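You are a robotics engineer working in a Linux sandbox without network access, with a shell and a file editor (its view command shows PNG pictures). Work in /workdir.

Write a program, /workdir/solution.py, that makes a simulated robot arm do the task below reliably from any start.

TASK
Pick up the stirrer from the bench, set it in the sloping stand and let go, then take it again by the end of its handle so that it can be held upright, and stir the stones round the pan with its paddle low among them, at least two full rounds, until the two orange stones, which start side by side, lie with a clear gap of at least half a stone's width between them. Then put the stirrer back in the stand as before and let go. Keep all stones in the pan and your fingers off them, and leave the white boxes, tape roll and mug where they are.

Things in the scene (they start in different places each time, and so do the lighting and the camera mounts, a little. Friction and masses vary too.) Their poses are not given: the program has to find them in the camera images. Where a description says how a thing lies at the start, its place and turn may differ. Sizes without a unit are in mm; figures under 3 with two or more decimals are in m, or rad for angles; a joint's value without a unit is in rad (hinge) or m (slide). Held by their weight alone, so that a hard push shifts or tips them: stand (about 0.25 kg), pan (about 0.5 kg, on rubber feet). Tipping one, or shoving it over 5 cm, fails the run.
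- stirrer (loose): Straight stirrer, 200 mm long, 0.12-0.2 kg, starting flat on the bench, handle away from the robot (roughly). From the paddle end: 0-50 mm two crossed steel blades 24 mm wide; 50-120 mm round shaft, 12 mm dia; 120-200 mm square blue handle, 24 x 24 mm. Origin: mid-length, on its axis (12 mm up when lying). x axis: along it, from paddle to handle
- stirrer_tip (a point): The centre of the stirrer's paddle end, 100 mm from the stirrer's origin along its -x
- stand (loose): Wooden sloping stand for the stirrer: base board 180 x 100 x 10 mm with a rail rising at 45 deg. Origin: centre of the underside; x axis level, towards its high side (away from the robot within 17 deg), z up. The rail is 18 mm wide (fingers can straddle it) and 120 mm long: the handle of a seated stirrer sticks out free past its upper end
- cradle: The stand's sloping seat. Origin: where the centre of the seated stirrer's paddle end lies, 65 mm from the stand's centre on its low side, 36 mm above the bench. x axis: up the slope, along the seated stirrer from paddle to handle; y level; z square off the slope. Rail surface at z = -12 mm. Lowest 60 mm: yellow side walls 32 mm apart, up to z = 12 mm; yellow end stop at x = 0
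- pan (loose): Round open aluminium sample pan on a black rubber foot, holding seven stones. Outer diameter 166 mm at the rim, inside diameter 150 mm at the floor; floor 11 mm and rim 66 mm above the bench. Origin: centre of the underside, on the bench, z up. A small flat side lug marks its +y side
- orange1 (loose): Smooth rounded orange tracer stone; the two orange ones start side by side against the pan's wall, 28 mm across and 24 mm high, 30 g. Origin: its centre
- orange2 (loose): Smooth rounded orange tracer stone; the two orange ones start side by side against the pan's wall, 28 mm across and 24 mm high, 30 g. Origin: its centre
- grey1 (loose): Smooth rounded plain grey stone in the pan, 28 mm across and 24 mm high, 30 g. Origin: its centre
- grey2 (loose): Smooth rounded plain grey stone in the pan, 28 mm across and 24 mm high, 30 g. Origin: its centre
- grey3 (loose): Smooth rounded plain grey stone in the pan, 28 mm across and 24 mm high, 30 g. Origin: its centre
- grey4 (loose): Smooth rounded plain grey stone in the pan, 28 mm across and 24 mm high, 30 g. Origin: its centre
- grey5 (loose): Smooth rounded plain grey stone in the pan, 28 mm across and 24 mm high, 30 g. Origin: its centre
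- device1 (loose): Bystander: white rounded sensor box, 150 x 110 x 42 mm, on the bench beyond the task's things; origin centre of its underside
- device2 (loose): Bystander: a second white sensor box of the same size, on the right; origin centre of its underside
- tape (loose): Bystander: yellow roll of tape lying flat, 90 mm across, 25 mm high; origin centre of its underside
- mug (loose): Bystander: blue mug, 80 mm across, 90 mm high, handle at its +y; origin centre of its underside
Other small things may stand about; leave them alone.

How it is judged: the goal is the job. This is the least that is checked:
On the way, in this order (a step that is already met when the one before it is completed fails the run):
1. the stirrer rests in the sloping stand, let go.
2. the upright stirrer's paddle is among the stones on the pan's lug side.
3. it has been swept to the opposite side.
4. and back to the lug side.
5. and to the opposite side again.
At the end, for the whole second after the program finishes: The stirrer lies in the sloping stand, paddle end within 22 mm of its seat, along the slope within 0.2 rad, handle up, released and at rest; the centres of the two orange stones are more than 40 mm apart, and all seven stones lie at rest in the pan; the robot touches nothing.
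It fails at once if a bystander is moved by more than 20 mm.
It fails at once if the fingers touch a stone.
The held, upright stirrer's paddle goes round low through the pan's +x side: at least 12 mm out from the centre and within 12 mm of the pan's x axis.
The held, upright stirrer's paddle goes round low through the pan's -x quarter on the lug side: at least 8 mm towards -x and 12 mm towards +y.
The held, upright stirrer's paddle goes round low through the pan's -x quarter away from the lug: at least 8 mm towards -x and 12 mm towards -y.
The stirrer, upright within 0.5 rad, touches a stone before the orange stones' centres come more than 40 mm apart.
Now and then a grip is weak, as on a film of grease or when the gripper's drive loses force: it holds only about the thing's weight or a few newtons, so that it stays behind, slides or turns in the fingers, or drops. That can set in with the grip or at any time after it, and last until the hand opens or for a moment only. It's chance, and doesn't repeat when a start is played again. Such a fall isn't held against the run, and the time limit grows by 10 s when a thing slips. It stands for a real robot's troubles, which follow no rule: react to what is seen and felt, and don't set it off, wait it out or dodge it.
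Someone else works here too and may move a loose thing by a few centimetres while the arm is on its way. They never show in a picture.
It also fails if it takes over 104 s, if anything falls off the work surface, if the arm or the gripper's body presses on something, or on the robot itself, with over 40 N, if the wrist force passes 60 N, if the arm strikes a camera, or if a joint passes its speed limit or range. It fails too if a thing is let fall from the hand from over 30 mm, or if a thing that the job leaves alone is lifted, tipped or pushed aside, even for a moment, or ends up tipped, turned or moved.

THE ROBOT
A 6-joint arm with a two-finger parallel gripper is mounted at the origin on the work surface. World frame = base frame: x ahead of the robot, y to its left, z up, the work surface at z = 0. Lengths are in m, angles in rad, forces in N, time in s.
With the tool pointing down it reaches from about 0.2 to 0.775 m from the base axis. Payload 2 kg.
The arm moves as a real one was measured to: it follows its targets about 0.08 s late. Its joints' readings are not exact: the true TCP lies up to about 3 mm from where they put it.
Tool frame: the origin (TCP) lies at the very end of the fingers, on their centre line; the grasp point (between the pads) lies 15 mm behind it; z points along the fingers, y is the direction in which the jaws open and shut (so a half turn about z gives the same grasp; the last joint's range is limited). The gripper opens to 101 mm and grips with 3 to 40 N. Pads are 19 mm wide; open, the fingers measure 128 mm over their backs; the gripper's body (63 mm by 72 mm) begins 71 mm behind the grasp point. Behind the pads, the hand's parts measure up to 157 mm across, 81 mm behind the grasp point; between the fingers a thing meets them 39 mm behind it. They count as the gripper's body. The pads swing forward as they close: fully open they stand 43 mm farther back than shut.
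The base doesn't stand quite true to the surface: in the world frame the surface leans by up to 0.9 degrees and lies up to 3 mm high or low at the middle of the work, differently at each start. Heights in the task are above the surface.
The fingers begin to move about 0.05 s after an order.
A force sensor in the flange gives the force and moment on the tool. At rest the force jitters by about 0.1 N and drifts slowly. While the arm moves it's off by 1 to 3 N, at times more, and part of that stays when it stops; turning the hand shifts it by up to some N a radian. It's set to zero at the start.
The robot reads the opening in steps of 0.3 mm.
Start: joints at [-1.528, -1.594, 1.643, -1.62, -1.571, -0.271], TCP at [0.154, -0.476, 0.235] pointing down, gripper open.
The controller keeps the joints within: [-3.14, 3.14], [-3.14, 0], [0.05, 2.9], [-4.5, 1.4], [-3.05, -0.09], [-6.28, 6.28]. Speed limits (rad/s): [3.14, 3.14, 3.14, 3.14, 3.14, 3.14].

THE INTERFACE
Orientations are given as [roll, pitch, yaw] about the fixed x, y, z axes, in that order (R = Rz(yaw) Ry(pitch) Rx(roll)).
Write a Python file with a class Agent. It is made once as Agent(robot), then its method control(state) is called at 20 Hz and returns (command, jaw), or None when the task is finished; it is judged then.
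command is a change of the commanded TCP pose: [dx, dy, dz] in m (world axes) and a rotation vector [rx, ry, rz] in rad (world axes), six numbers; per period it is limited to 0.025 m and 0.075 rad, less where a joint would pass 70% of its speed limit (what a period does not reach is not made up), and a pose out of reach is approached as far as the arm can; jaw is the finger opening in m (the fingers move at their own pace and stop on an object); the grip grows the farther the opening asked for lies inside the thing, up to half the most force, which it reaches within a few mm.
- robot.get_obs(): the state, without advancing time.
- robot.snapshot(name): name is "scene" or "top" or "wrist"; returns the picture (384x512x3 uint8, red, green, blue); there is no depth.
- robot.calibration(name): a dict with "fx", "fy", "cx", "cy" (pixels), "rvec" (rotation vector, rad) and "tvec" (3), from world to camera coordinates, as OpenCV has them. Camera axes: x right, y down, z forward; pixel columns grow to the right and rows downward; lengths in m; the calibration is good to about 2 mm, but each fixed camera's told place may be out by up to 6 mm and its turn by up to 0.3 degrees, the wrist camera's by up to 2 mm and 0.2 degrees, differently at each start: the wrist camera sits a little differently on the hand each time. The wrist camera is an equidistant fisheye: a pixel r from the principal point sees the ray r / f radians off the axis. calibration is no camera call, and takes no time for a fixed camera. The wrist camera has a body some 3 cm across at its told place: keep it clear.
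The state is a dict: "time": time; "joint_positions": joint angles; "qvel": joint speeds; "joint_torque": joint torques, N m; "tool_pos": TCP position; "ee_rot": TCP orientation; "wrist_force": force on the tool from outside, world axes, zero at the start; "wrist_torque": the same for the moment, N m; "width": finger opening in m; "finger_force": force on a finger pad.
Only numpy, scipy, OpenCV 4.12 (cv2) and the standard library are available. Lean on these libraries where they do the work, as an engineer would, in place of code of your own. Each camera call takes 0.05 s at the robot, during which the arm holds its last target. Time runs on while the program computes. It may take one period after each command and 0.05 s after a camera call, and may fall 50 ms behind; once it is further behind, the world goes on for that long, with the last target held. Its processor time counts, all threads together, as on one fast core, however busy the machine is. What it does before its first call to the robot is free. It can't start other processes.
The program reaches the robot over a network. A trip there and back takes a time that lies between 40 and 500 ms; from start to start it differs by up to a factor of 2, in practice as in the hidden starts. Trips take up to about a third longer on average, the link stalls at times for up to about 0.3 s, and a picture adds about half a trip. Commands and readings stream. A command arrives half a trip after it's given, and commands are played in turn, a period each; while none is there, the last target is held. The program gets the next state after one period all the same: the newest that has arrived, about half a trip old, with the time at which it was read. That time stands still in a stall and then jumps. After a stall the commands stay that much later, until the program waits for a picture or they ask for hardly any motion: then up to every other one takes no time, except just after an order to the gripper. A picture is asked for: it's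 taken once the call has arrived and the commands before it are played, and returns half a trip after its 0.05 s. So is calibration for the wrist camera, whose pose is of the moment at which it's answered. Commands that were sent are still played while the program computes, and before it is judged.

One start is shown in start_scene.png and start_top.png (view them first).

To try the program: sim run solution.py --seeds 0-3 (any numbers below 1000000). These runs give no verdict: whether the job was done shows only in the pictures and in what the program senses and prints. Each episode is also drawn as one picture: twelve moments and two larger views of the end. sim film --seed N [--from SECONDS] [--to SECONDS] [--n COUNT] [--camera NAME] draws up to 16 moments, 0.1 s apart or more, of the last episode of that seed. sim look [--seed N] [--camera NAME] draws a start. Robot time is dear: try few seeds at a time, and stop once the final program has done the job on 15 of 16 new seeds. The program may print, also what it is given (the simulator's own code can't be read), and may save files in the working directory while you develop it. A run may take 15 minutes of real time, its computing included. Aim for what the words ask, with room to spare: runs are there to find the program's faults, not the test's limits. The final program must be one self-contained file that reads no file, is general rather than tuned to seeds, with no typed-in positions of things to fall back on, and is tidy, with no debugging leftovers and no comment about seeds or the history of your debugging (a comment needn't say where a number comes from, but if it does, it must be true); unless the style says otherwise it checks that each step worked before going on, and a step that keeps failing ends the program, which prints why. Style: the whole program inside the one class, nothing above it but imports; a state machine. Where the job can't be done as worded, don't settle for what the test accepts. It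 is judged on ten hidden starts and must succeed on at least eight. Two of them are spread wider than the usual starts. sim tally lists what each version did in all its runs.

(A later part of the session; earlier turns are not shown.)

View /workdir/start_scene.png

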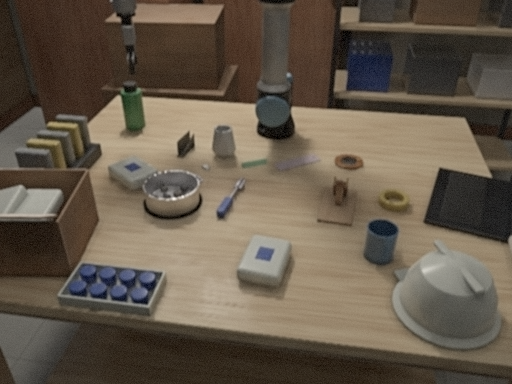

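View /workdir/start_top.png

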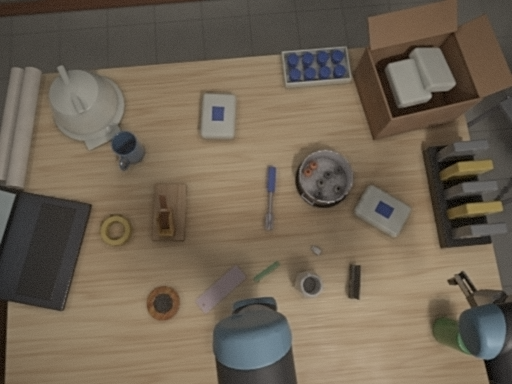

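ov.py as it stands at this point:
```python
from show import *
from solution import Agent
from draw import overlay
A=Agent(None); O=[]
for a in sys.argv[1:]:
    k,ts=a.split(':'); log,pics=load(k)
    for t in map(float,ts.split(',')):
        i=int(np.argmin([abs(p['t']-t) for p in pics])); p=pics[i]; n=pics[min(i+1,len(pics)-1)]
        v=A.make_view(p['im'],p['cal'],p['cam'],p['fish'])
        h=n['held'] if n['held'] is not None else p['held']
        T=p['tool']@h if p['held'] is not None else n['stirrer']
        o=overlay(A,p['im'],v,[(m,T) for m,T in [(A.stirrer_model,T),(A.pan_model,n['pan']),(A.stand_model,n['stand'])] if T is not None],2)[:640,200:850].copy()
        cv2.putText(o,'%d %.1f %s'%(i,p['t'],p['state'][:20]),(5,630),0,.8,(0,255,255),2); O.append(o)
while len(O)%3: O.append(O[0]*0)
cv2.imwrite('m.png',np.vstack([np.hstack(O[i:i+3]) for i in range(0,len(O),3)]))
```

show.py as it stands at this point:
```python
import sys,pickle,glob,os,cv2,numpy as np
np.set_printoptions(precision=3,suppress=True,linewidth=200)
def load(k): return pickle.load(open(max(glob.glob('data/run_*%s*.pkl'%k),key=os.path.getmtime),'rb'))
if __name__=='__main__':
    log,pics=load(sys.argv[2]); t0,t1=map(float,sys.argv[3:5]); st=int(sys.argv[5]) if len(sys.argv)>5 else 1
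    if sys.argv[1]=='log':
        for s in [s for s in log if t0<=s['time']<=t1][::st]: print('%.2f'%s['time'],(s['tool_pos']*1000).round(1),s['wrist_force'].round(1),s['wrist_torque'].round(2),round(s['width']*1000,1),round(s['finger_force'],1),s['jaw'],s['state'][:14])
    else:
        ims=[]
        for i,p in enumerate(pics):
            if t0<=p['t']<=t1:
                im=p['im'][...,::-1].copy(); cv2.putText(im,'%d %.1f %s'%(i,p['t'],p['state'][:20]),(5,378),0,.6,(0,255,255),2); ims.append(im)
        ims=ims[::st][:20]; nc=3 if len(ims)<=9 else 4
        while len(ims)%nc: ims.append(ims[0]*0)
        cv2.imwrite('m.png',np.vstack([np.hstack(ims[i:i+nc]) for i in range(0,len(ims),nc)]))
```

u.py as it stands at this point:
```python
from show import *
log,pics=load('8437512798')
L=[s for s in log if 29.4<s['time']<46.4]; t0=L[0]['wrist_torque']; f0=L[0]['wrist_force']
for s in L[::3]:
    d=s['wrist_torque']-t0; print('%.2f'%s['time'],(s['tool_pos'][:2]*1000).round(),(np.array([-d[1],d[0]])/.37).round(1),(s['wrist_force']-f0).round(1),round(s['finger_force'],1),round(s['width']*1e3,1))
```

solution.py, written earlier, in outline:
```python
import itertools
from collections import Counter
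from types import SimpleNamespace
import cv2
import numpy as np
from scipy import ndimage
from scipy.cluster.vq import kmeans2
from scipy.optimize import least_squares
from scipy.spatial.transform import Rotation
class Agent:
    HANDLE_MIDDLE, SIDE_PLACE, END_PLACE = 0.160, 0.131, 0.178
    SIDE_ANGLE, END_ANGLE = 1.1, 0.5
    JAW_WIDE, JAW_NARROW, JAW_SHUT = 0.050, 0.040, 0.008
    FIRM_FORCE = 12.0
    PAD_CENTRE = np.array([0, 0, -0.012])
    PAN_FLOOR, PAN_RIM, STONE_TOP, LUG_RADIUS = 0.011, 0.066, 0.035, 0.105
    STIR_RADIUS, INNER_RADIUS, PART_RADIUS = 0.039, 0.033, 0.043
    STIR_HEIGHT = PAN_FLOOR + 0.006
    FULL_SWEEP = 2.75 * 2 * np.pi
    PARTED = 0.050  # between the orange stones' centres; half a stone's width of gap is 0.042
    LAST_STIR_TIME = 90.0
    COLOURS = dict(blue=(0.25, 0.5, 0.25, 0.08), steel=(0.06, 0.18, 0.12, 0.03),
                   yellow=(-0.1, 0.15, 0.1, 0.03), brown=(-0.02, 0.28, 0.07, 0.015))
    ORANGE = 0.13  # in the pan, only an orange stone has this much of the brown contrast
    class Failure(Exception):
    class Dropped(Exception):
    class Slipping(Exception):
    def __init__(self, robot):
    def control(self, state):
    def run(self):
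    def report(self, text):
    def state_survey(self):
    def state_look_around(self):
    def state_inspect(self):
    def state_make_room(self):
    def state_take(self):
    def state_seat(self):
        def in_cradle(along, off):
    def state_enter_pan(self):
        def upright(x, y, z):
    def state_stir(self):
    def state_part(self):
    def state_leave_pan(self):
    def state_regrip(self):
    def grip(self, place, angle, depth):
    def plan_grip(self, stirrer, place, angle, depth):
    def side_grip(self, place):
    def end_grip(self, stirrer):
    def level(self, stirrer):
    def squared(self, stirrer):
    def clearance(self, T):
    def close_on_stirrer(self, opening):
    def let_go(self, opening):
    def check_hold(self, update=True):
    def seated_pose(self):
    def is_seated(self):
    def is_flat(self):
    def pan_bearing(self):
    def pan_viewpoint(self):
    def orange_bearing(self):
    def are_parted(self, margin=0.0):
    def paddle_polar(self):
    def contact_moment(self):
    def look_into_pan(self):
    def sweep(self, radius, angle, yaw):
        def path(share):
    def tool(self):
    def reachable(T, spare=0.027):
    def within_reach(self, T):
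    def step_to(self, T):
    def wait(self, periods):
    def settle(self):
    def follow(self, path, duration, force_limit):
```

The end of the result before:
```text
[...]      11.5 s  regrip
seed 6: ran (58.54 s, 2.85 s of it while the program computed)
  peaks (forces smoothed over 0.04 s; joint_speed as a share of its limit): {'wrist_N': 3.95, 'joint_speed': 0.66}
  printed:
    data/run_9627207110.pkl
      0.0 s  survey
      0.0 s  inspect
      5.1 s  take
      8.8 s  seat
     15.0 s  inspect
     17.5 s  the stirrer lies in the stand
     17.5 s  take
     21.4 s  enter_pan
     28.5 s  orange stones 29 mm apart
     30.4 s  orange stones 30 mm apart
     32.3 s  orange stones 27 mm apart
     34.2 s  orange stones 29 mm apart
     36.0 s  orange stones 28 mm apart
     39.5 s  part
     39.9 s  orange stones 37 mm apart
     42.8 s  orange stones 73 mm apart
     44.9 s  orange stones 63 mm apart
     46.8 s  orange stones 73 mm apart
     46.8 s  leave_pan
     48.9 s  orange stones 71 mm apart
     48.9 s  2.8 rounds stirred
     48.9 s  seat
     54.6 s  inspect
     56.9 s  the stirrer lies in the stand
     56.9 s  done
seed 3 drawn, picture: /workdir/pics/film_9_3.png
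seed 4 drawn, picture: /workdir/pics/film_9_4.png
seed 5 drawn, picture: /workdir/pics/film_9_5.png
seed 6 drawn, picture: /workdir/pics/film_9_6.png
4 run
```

```bash
cd /workdir; sed -n '/^seed 5:/,/^seed 6:/p' o.txt; sed -n '/^seed 4:/,/^seed 5:/p' o.txt | grep -v ' pan \['; python3 ov.py 9627028179:26.5,42.2,45.1 9627100126:25.5,38.3,56.7 9627207110:24.5,39.9,48.9
```

View /workdir/pics/film_9_5.png

View /workdir/m.png

```text
seed 5: stopped at 17.67 s: the arm or the gripper's body pressed on something with over 40 N (17.67 s, 1.57 s of it while the program computed)
  peaks (forces smoothed over 0.04 s; joint_speed as a share of its limit): {'wrist_N': 5.03, 'joint_speed': 0.69}
  printed:
    data/run_9626920857.pkl
      0.0 s  survey
      0.0 s  inspect
             stirrer [389.1, 39.1, 10.4] yaw -10.3 rise 1.3 [0.61, 0.66, 0.57]
              in cradle [-100.4, 247.0, 64.3] yaw -0.4 rise -43.7 roll -0.02
             pan [600.7, 228.1, -0.9] yaw 0.0 rise 0.0 [0.99, 0.41]
             stand [523.0, -235.4, -1.2] yaw -10.4 rise 0.0 [0.85, 0.85]
      5.2 s  take
             held [116.9, 0.1, 53.3] yaw 0.0 rise 206.8 [0.73] [133.8, -0.0, 5.7] 17.9
      9.0 s  seat
             held [104.5, 0.3, 66.4] yaw -0.0 rise 218.6 [0.43, 0.39, 0.47] [130.6, -0.3, -3.8] 17.9
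     11.5 s  slip: turned by 0.21 rad, slid by 10 mm
     11.5 s  regrip
             held [102.0, 0.7, 73.7] yaw -0.0 rise 217.7 [0.66] [133.1, -0.7, 5.5] 17.9
             held [105.3, 0.4, 69.0] yaw 0.0 rise 215.2 [0.85] [132.7, -0.3, 5.4] 17.9
             held [109.8, 0.2, 62.8] yaw 0.0 rise 212.0 [0.83] [132.7, -0.2, 5.3] 17.9
             held [118.2, 0.1, 55.8] yaw 0.0 rise 207.5 [0.91] [136.1, -0.1, 5.5] 18.0
seed 6: ran (58.54 s, 2.85 s of it while the program computed)
seed 4: ran (66.24 s, 6.33 s of it while the program computed)
  peaks (forces smoothed over 0.04 s; joint_speed as a share of its limit): {'wrist_N': 4.35, 'joint_speed': 0.69}
  printed:
    data/run_9627100126.pkl
      0.0 s  survey
      0.0 s  inspect
             stirrer [464.5, -33.0, 12.6] yaw -2.8 rise 0.3 [0.62, 0.61, 0.62]
              in cradle [-85.6, 274.9, 52.5] yaw 9.1 rise -44.0 roll 0.03
             stand [543.5, -351.5, 0.3] yaw -15.2 rise 0.0 [0.93, 0.93]
      5.0 s  take
      7.9 s  slip: the grip feels weak; gripping again
             held [118.0, -0.1, 52.1] yaw -0.0 rise 206.2 [0.71] [134.2, 0.0, 5.5] 18.5
      9.7 s  seat
             held [118.0, -0.8, 51.7] yaw -0.0 rise 206.0 [0.72] [134.0, 0.8, 5.6] 18.5
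             stand [544.8, -347.3, 2.5] yaw -14.2 rise 0.0 [0.89, 0.49]
             held [117.9, -0.5, 51.7] yaw -0.0 rise 206.0 [0.84] [133.9, 0.5, 5.6] 18.5
             stand [546.0, -347.3, 3.2] yaw -14.8 rise 0.0 [0.83, 0.25]
     16.0 s  inspect
             stirrer [481.4, -330.6, 41.4] yaw -14.2 rise 43.0 [0.62, 0.63, 0.62]
              in cradle [0.5, -0.1, 0.5] yaw 0.4 rise -2.0 roll -0.01
     18.4 s  the stirrer lies in the stand
     18.4 s  take
             held [83.8, 0.0, 142.2] yaw 0.0 rise 241.9 [0.91] [175.4, 0.0, -1.2] 18.7
     22.4 s  enter_pan
             held [85.1, 0.3, 140.3] yaw 0.0 rise 241.2 [0.93] [174.5, -0.1, -1.2] 18.5
             held [85.5, 0.4, 140.8] yaw 0.0 rise 241.1 [0.82] [175.1, -0.1, -1.0] 18.5
     29.4 s  stir
             held [90.7, -0.1, 137.8] yaw 0.0 rise 239.2 [0.31, 0.29, 0.25] [175.1, 0.4, -1.2] 18.4
     31.7 s  stir
             held [91.3, -0.9, 137.3] yaw 0.0 rise 239.0 [0.62] [175.0, 0.9, -1.3] 17.8
     32.0 s  orange stones 24 mm apart
     33.5 s  stir
             held [91.9, -1.0, 137.0] yaw -0.0 rise 238.8 [0.62] [175.0, 1.0, -1.4] 17.9
     33.9 s  orange stones 22 mm apart
     35.4 s  stir
             held [95.3, -0.9, 135.0] yaw -0.0 rise 237.4 [0.32, 0.34, 0.3] [175.2, 0.8, -1.2] 18.2
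     37.8 s  stir
             held [92.3, -0.7, 136.8] yaw -0.0 rise 238.6 [0.3, 0.28, 0.27] [175.1, 0.5, -1.3] 18.4
     38.3 s  orange stones 36 mm apart
     40.2 s  stir
             held [92.0, -0.9, 136.9] yaw -0.0 rise 238.7 [0.26, 0.24, 0.29] [175.0, 0.7, -1.3] 18.5
     40.6 s  orange stones 28 mm apart
     41.6 s  part
             held [96.4, -1.4, 134.2] yaw -0.0 rise 237.0 [0.21, 0.2, 0.17] [175.1, 1.1, -1.3] 18.4
     42.0 s  orange stones 31 mm apart
     45.0 s  stir
             held [97.5, -0.3, 133.7] yaw -0.0 rise 236.5 [0.81] [175.3, 0.1, -1.0] 18.5
     45.3 s  orange stones 47 mm apart
     46.9 s  stir
             held [94.8, 0.1, 135.4] yaw -0.0 rise 237.7 [0.39, 0.31, 0.28] [175.2, -0.3, -1.3] 18.5
     47.3 s  orange stones 51 mm apart
     49.3 s  stir
             held [95.0, -0.1, 135.3] yaw -0.0 rise 237.6 [0.27, 0.29, 0.23] [175.2, -0.1, -1.3] 18.5
     49.6 s  orange stones 45 mm apart
     50.8 s  part
             held [94.9, -0.3, 135.3] yaw -0.0 rise 237.6 [0.21, 0.21, 0.25] [175.2, 0.0, -1.3] 18.5
     51.1 s  orange stones 47 mm apart
     54.1 s  stir
             held [95.5, -0.3, 135.3] yaw -0.0 rise 237.4 [0.71] [175.6, 0.1, -1.1] 18.5
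     54.4 s  orange stones 77 mm apart
     54.4 s  leave_pan
             held [94.2, -0.2, 135.2] yaw -0.0 rise 237.8 [0.89] [174.8, 0.0, -1.2] 18.5
     56.7 s  3.1 rounds stirred
     56.7 s  seat
             held [92.8, -0.4, 137.4] yaw -0.0 rise 238.5 [0.89] [175.8, 0.3, -1.2] 18.5
             stand [544.1, -346.7, 5.4] yaw -14.0 rise 0.0 [0.89, 0.89]
             held [93.4, -0.4, 136.8] yaw -0.0 rise 238.3 [0.94] [175.7, 0.3, -1.3] 18.5
             stand [543.8, -346.5, 5.3] yaw -13.7 rise 0.0 [0.86, 0.41]
     62.4 s  inspect
             stirrer [480.1, -331.2, 42.5] yaw -14.1 rise 41.5 [0.67, 0.58, 0.54]
              in cradle [-0.0, -0.3, 1.0] yaw -0.1 rise -3.5 roll -0.00
     64.7 s  the stirrer lies in the stand
     64.7 s  done
seed 5: stopped at 17.67 s: the arm or the gripper's body pressed on something with over 40 N (17.67 s, 1.57 s of it while the program computed)
```

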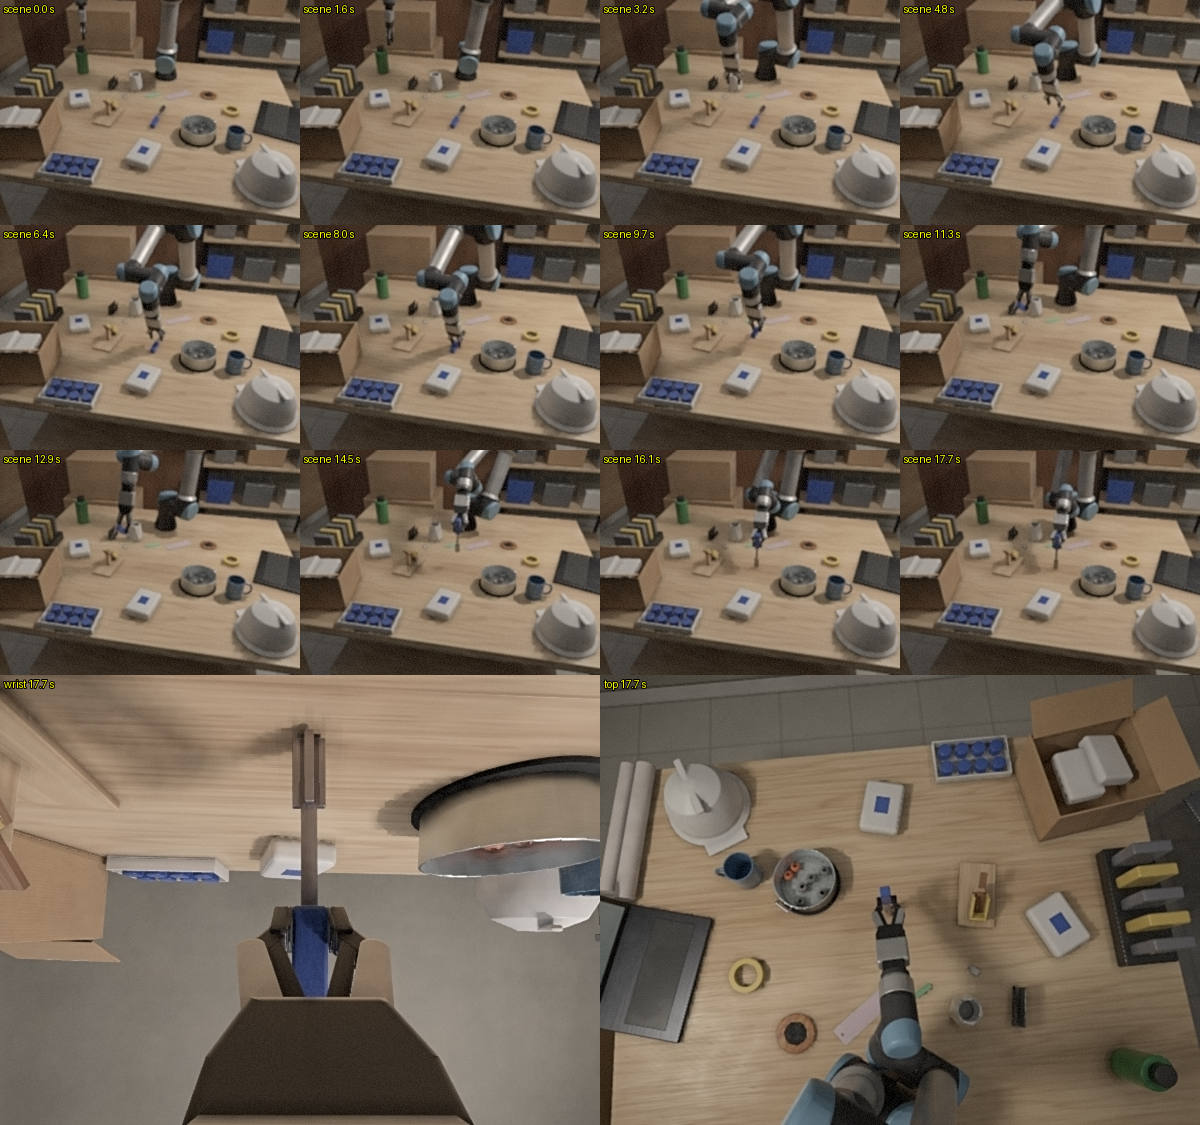

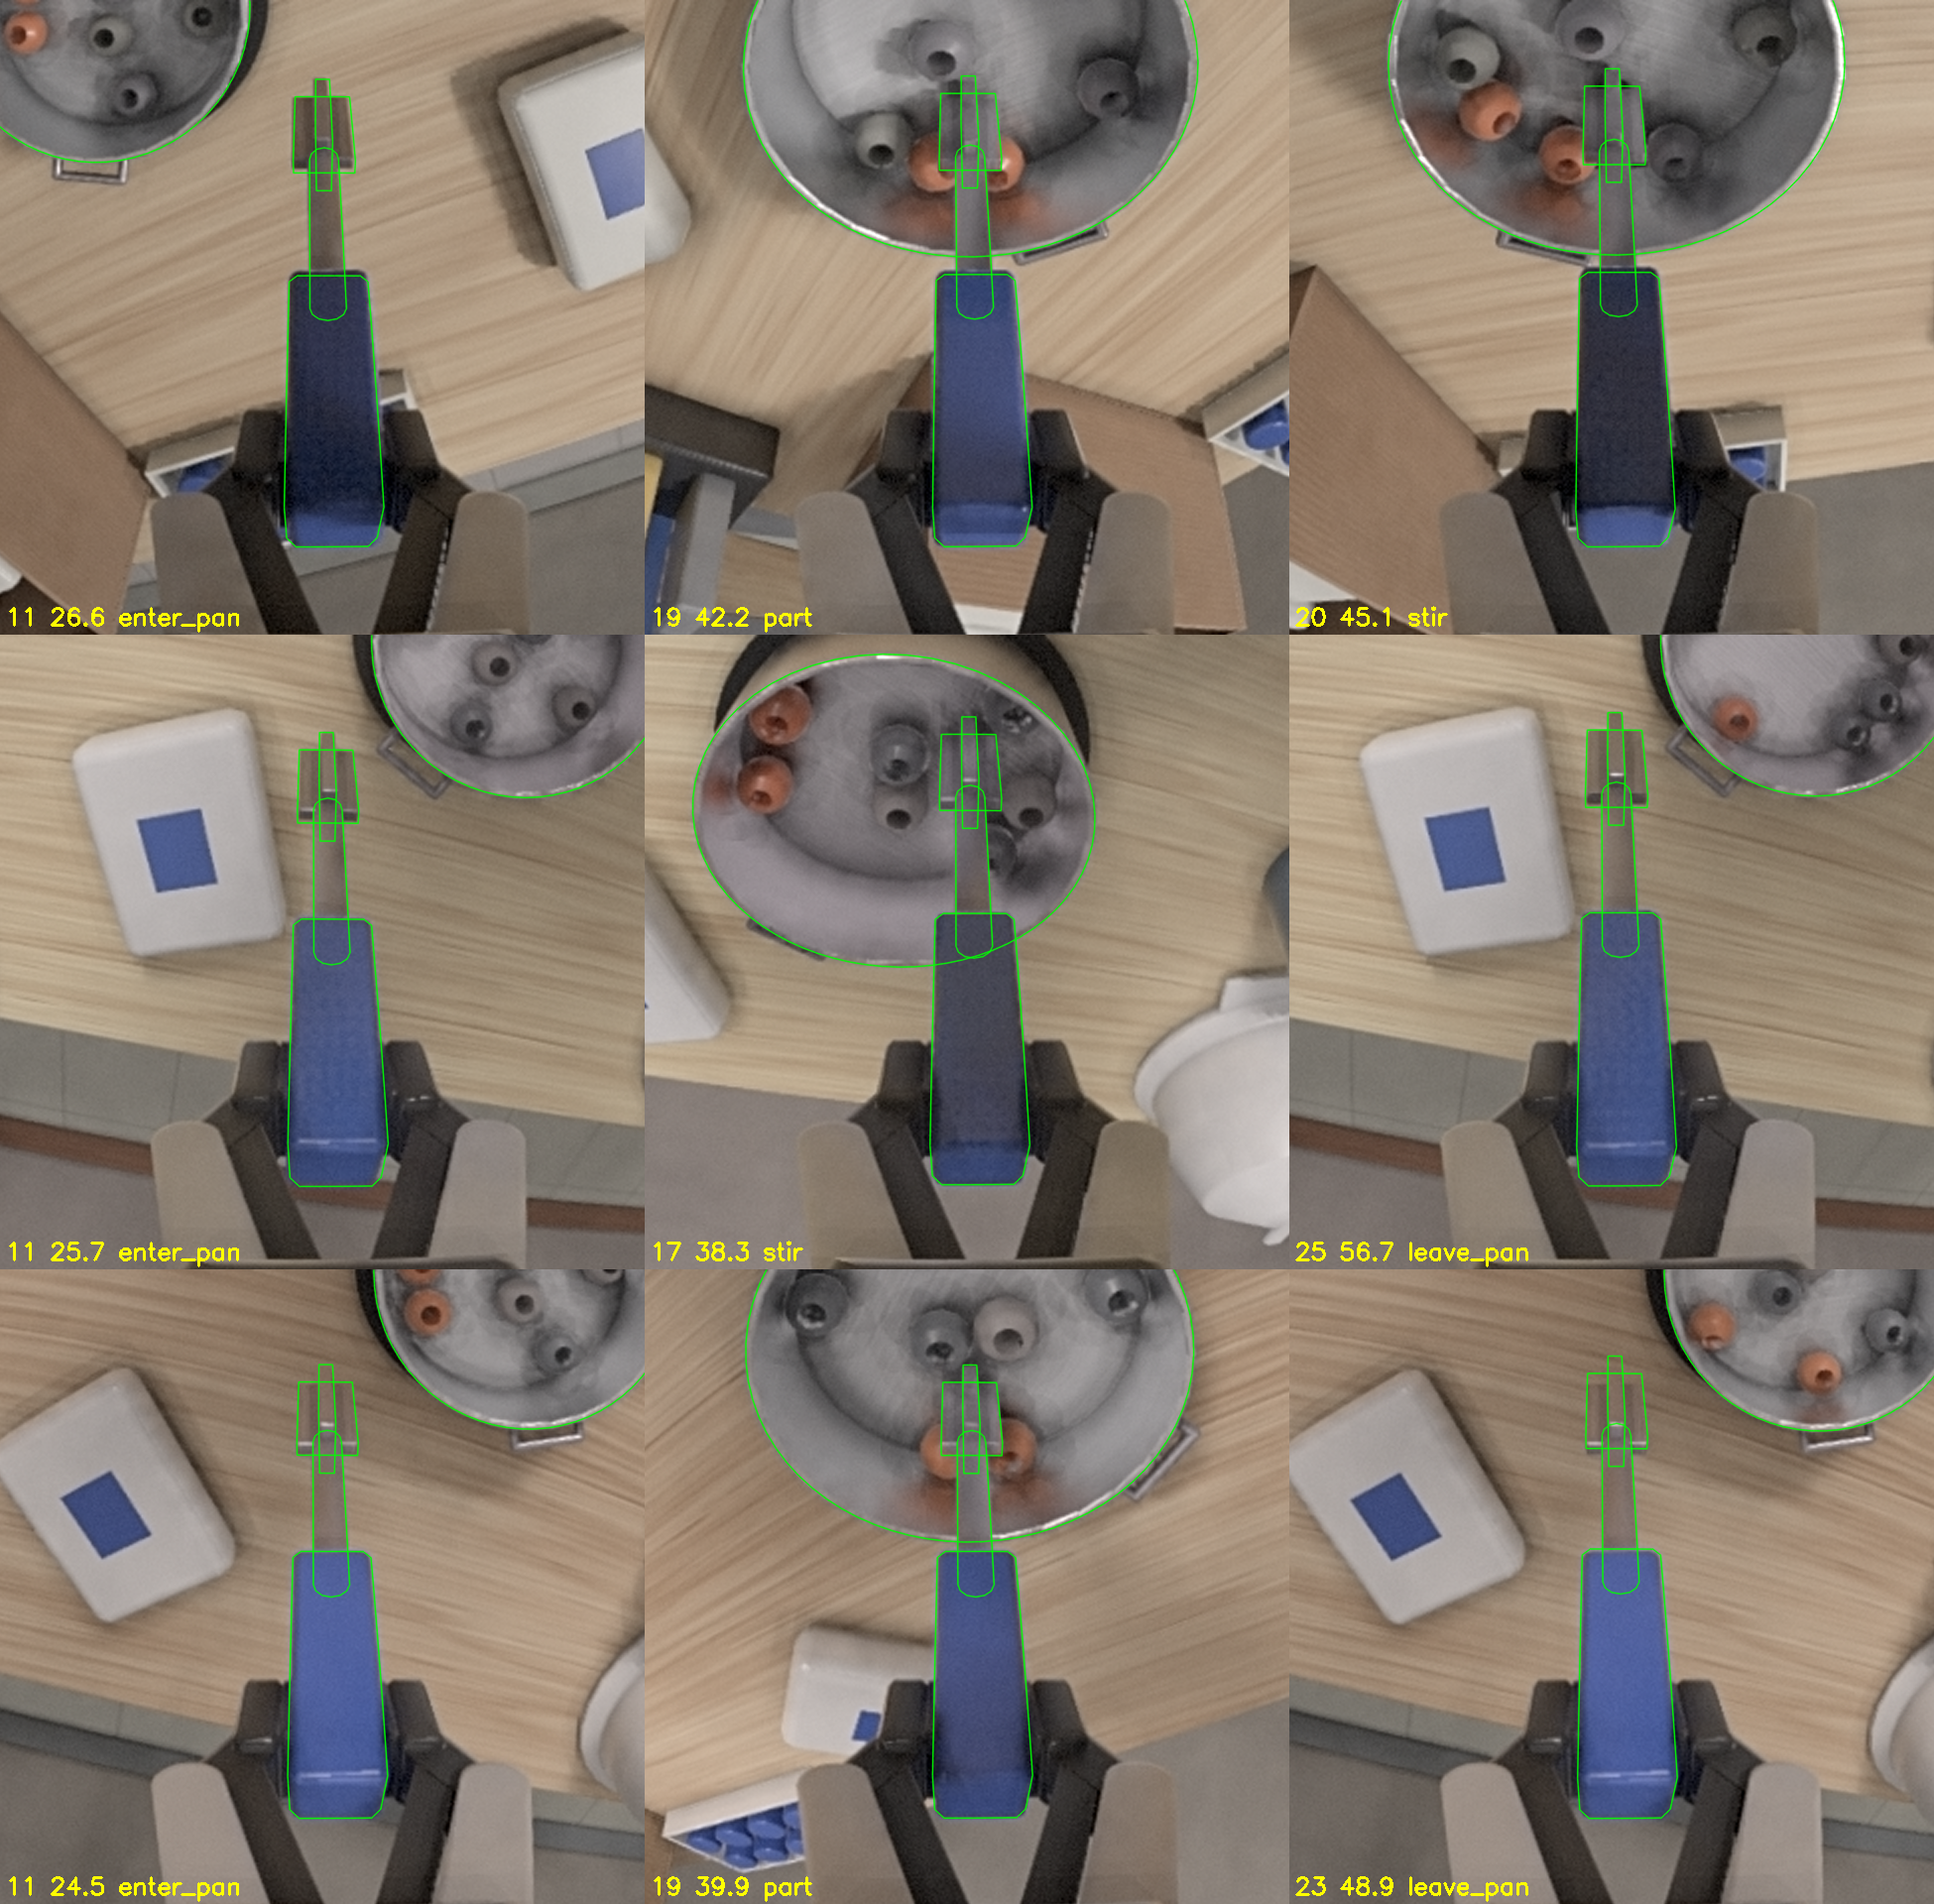

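```bash
cd /workdir; sim film --seed 5 --from 8.6 --to 12.5 --n 8 --camera wrist; python3 show.py pic 9141764049 0 9; cp $(ls -t pics/* | head -1) m2.png
```

View /workdir/m2.png

View /workdir/m.png

```text
picture: /workdir/pics/part_0_5.png
```

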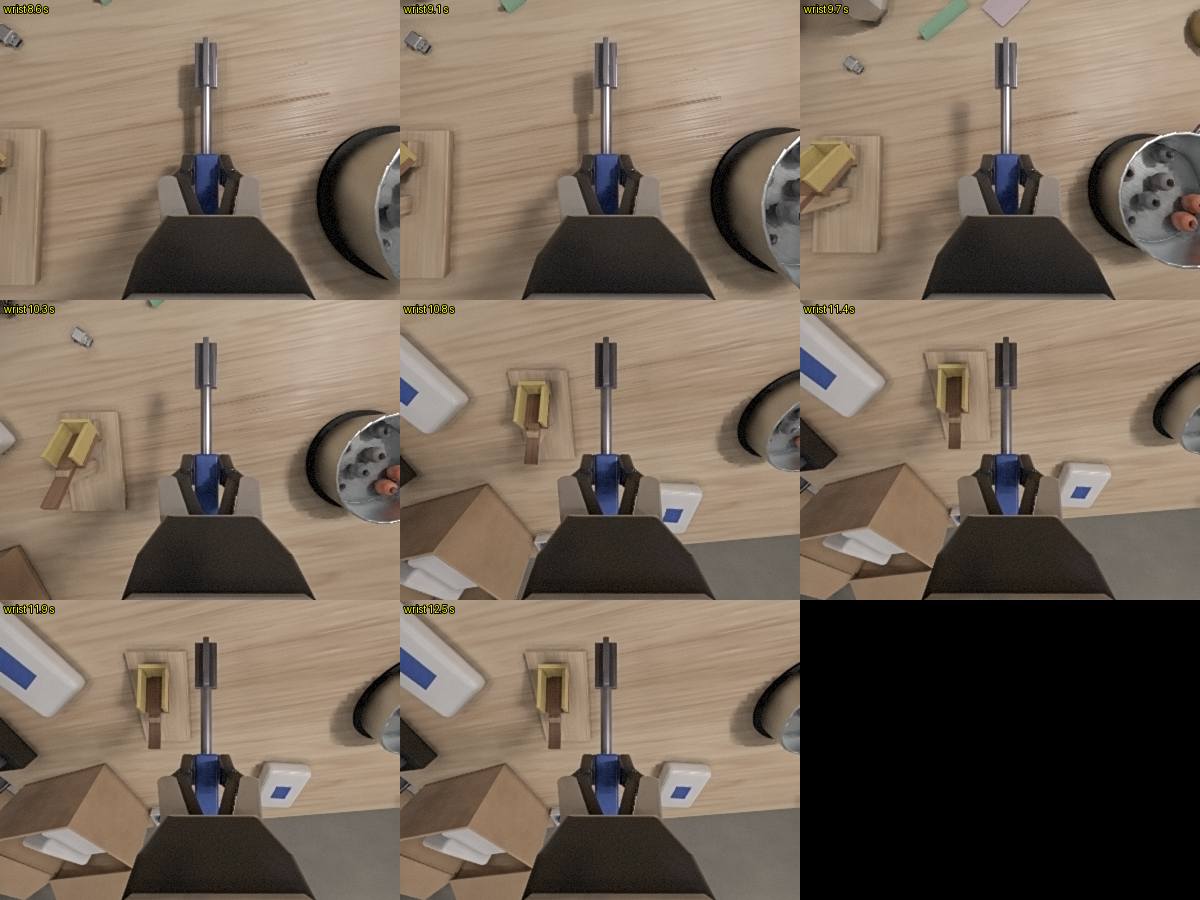

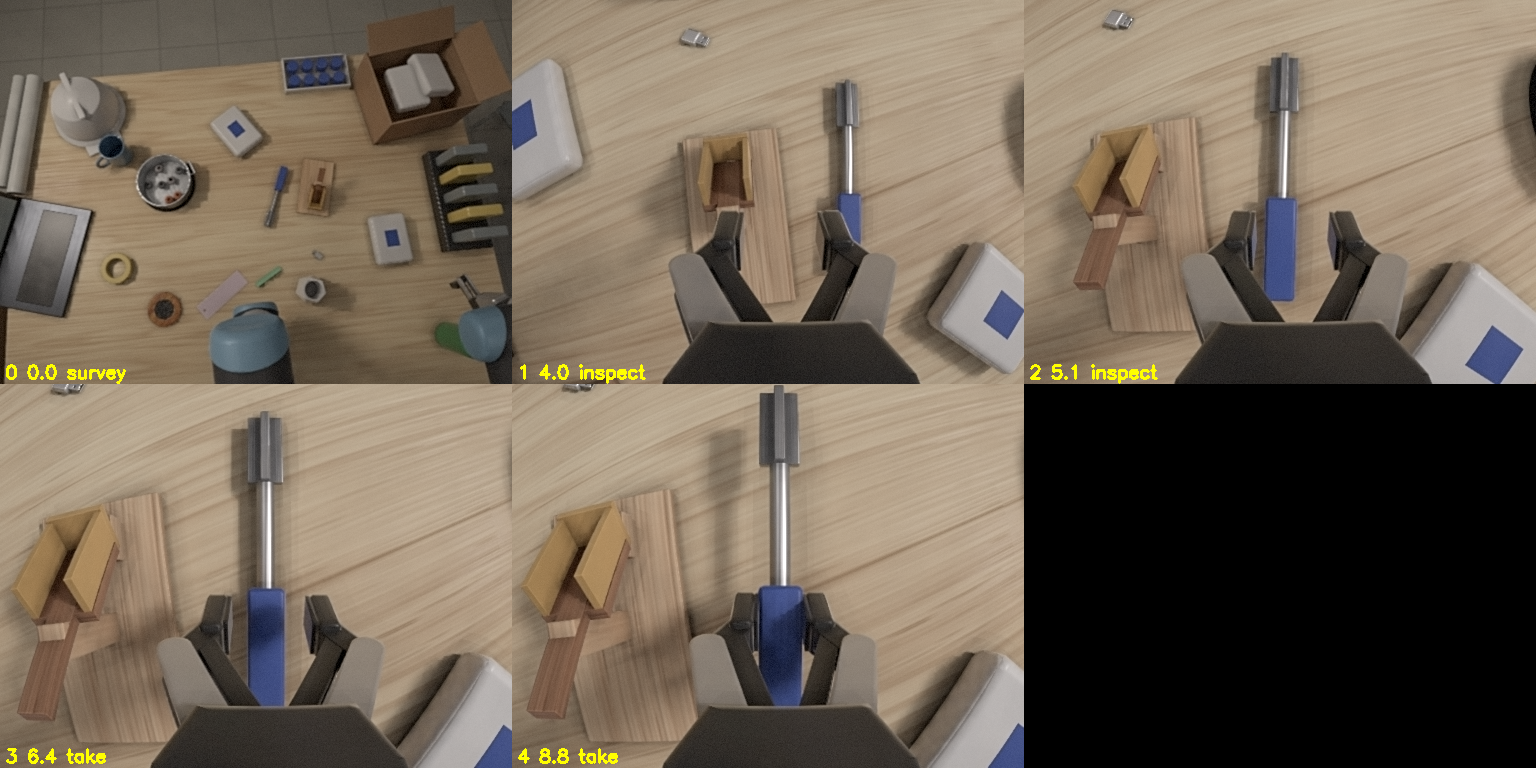

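```bash
cd /workdir; cat > u.py <<'E'
from show import *
from solution import Agent
A=Agent(None)
for a in sys.argv[1:]:
    k,t0,t1=a.split(':'); t0=float(t0); t1=float(t1); log,pics=load(k); p=[p for p in pics if p['t']>t0+.3][0]
    A.obs=[s for s in log if s['state']=='stir'][0]; m0=A.contact_moment(); print(a,p['pan'][:3,3],[q for q in pics if q['t']>t1+.3][0]['pan'][:3,3])
    for s in [s for s in log if t0<s['time']<t1][::3]:
        A.obs=s; A.target=A.tool(); A.held=p['held']; A.pan=p['pan']; r,a,z,y,_=A.paddle_polar(); m=A.contact_moment()-m0; f=np.array([-m[1],m[0]])/.37
        print('%.2f r %.1f a %.2f z %.1f blade %.2f Fr %.1f Ft %.1f'%(s['time'],r*1e3,a,z*1e3,(y-a+np.pi/4)%(np.pi/2)-np.pi/4,f@[np.cos(a),np.sin(a)],f@[-np.sin(a),np.cos(a)]))
E
python3 u.py 9627028179:42.2:45 9627100126:42:45 9627207110:39.9:42.6;  sim film --seed 3 --from 42.5 --to 44.7 --n 12 --camera wrist; python3 - <<'E'
import cv2,glob,os,numpy as np
im=cv2.imread(max(glob.glob('/workdir/pics/*'),key=os.path.getmtime)); print(im.shape)
T=[cv2.resize(im[r*300+20:r*300+150,c*400+130:c*400+280],None,fx=3,fy=3,interpolation=cv2.INTER_CUBIC) for r in range(im.shape[0]//300) for c in range(im.shape[1]//400)]
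cv2.imwrite('/workdir/m.png',np.vstack([np.hstack(T[i:i+4]) for i in range(0,12,4)]) if len(T)==12 else im)
E
```

View /workdir/m.png

```text
9627028179:42.2:45 [ 0.555 -0.23  -0.003] [ 0.555 -0.229 -0.003]
42.36 r 31.1 a -1.02 z 17.2 blade 0.01 Fr -0.0 Ft 0.1
42.52 r 31.3 a -1.02 z 17.2 blade 0.01 Fr -0.1 Ft 0.1
42.67 r 34.1 a -1.02 z 17.1 blade 0.00 Fr -0.1 Ft 0.1
42.82 r 39.2 a -1.01 z 16.9 blade -0.00 Fr 0.0 Ft 0.0
42.96 r 42.2 a -1.01 z 16.6 blade -0.00 Fr -1.5 Ft -0.8
43.12 r 42.6 a -1.00 z 16.5 blade 0.00 Fr -1.6 Ft -1.7
43.26 r 42.2 a -0.95 z 16.5 blade 0.00 Fr -1.8 Ft -1.6
43.41 r 41.6 a -0.87 z 16.5 blade -0.00 Fr -1.9 Ft -1.0
43.57 r 40.8 a -0.76 z 16.5 blade -0.01 Fr -1.8 Ft -0.6
43.72 r 40.4 a -0.63 z 16.4 blade -0.01 Fr -1.8 Ft -0.1
43.86 r 40.3 a -0.52 z 16.5 blade -0.01 Fr -1.5 Ft 0.1
44.01 r 40.4 a -0.40 z 16.5 blade -0.01 Fr -0.8 Ft 0.2
44.16 r 41.1 a -0.31 z 16.7 blade -0.01 Fr 0.1 Ft -0.1
44.31 r 41.7 a -0.24 z 16.7 blade -0.01 Fr 0.1 Ft -0.0
44.46 r 42.2 a -0.21 z 16.8 blade -0.01 Fr 0.1 Ft -0.1
44.62 r 40.9 a -0.20 z 16.7 blade -0.01 Fr 0.1 Ft -0.0
44.77 r 37.0 a -0.20 z 16.7 blade -0.01 Fr 0.0 Ft -0.0
44.92 r 33.6 a -0.20 z 16.8 blade -0.01 Fr -0.1 Ft -0.1
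9627100126:42:45 [ 0.64   0.145 -0.001] [ 0.64   0.145 -0.001]
42.58 r 32.6 a -1.72 z 16.3 blade 0.15 Fr -0.0 Ft -0.1
42.74 r 32.9 a -1.71 z 16.4 blade 0.14 Fr -0.1 Ft 0.0
42.88 r 35.5 a -1.69 z 16.5 blade 0.12 Fr -0.1 Ft 0.0
43.04 r 40.1 a -1.65 z 16.6 blade 0.08 Fr -1.0 Ft -0.6
43.18 r 42.8 a -1.63 z 16.7 blade 0.06 Fr -0.1 Ft -0.2
43.33 r 42.9 a -1.61 z 16.7 blade 0.06 Fr -0.2 Ft -0.2
43.48 r 42.8 a -1.56 z 16.7 blade 0.06 Fr -0.7 Ft -0.7
43.64 r 42.6 a -1.48 z 16.5 blade 0.06 Fr -2.2 Ft -1.9
43.79 r 42.0 a -1.37 z 16.4 blade 0.06 Fr -3.4 Ft -2.2
43.93 r 40.1 a -1.26 z 16.4 blade 0.06 Fr -4.5 Ft -2.0
44.08 r 37.1 a -1.13 z 16.5 blade 0.06 Fr -1.5 Ft -0.5
44.23 r 35.8 a -1.01 z 16.7 blade 0.06 Fr 0.2 Ft -0.3
44.38 r 36.9 a -0.92 z 16.7 blade 0.05 Fr -0.5 Ft -0.1
44.53 r 38.3 a -0.85 z 16.7 blade 0.05 Fr -0.4 Ft -0.1
44.68 r 39.4 a -0.83 z 16.7 blade 0.05 Fr -0.1 Ft 0.1
44.83 r 38.6 a -0.83 z 16.7 blade 0.05 Fr 0.3 Ft -0.3
44.98 r 35.8 a -0.83 z 16.7 blade 0.05 Fr 0.3 Ft -0.3
9627207110:39.9:42.6 [0.596 0.17  0.002] [0.596 0.171 0.001]
40.05 r 33.1 a -0.54 z 15.9 blade -0.02 Fr 0.1 Ft -0.2
40.19 r 33.3 a -0.54 z 15.9 blade -0.02 Fr -0.0 Ft -0.1
40.34 r 35.8 a -0.53 z 16.2 blade -0.03 Fr -0.0 Ft -0.1
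40.49 r 40.0 a -0.52 z 16.5 blade -0.05 Fr -0.0 Ft -0.0
40.65 r 42.7 a -0.51 z 16.8 blade -0.06 Fr 0.1 Ft -0.1
40.80 r 42.8 a -0.49 z 16.8 blade -0.06 Fr -0.1 Ft -0.3
40.95 r 42.8 a -0.44 z 16.7 blade -0.06 Fr -0.2 Ft -0.4
41.10 r 42.8 a -0.35 z 16.6 blade -0.06 Fr -0.9 Ft -0.8
41.24 r 42.8 a -0.25 z 16.5 blade -0.06 Fr -1.3 Ft -0.9
41.39 r 42.9 a -0.13 z 16.5 blade -0.06 Fr -0.8 Ft -0.5
41.54 r 42.9 a -0.00 z 16.7 blade -0.06 Fr -0.0 Ft -0.1
41.70 r 43.2 a 0.11 z 16.7 blade -0.06 Fr -0.5 Ft -0.5
41.85 r 43.2 a 0.20 z 16.6 blade -0.06 Fr -1.2 Ft -0.8
42.00 r 43.3 a 0.26 z 16.6 blade -0.05 Fr -1.5 Ft -0.8
42.14 r 43.2 a 0.29 z 16.6 blade -0.05 Fr -1.2 Ft -0.6
42.29 r 41.4 a 0.29 z 16.7 blade -0.06 Fr 0.2 Ft 0.0
42.44 r 37.0 a 0.29 z 16.8 blade -0.06 Fr 0.0 Ft -0.0
picture: /workdir/pics/part_1_3.png
(675, 1200, 3)
```

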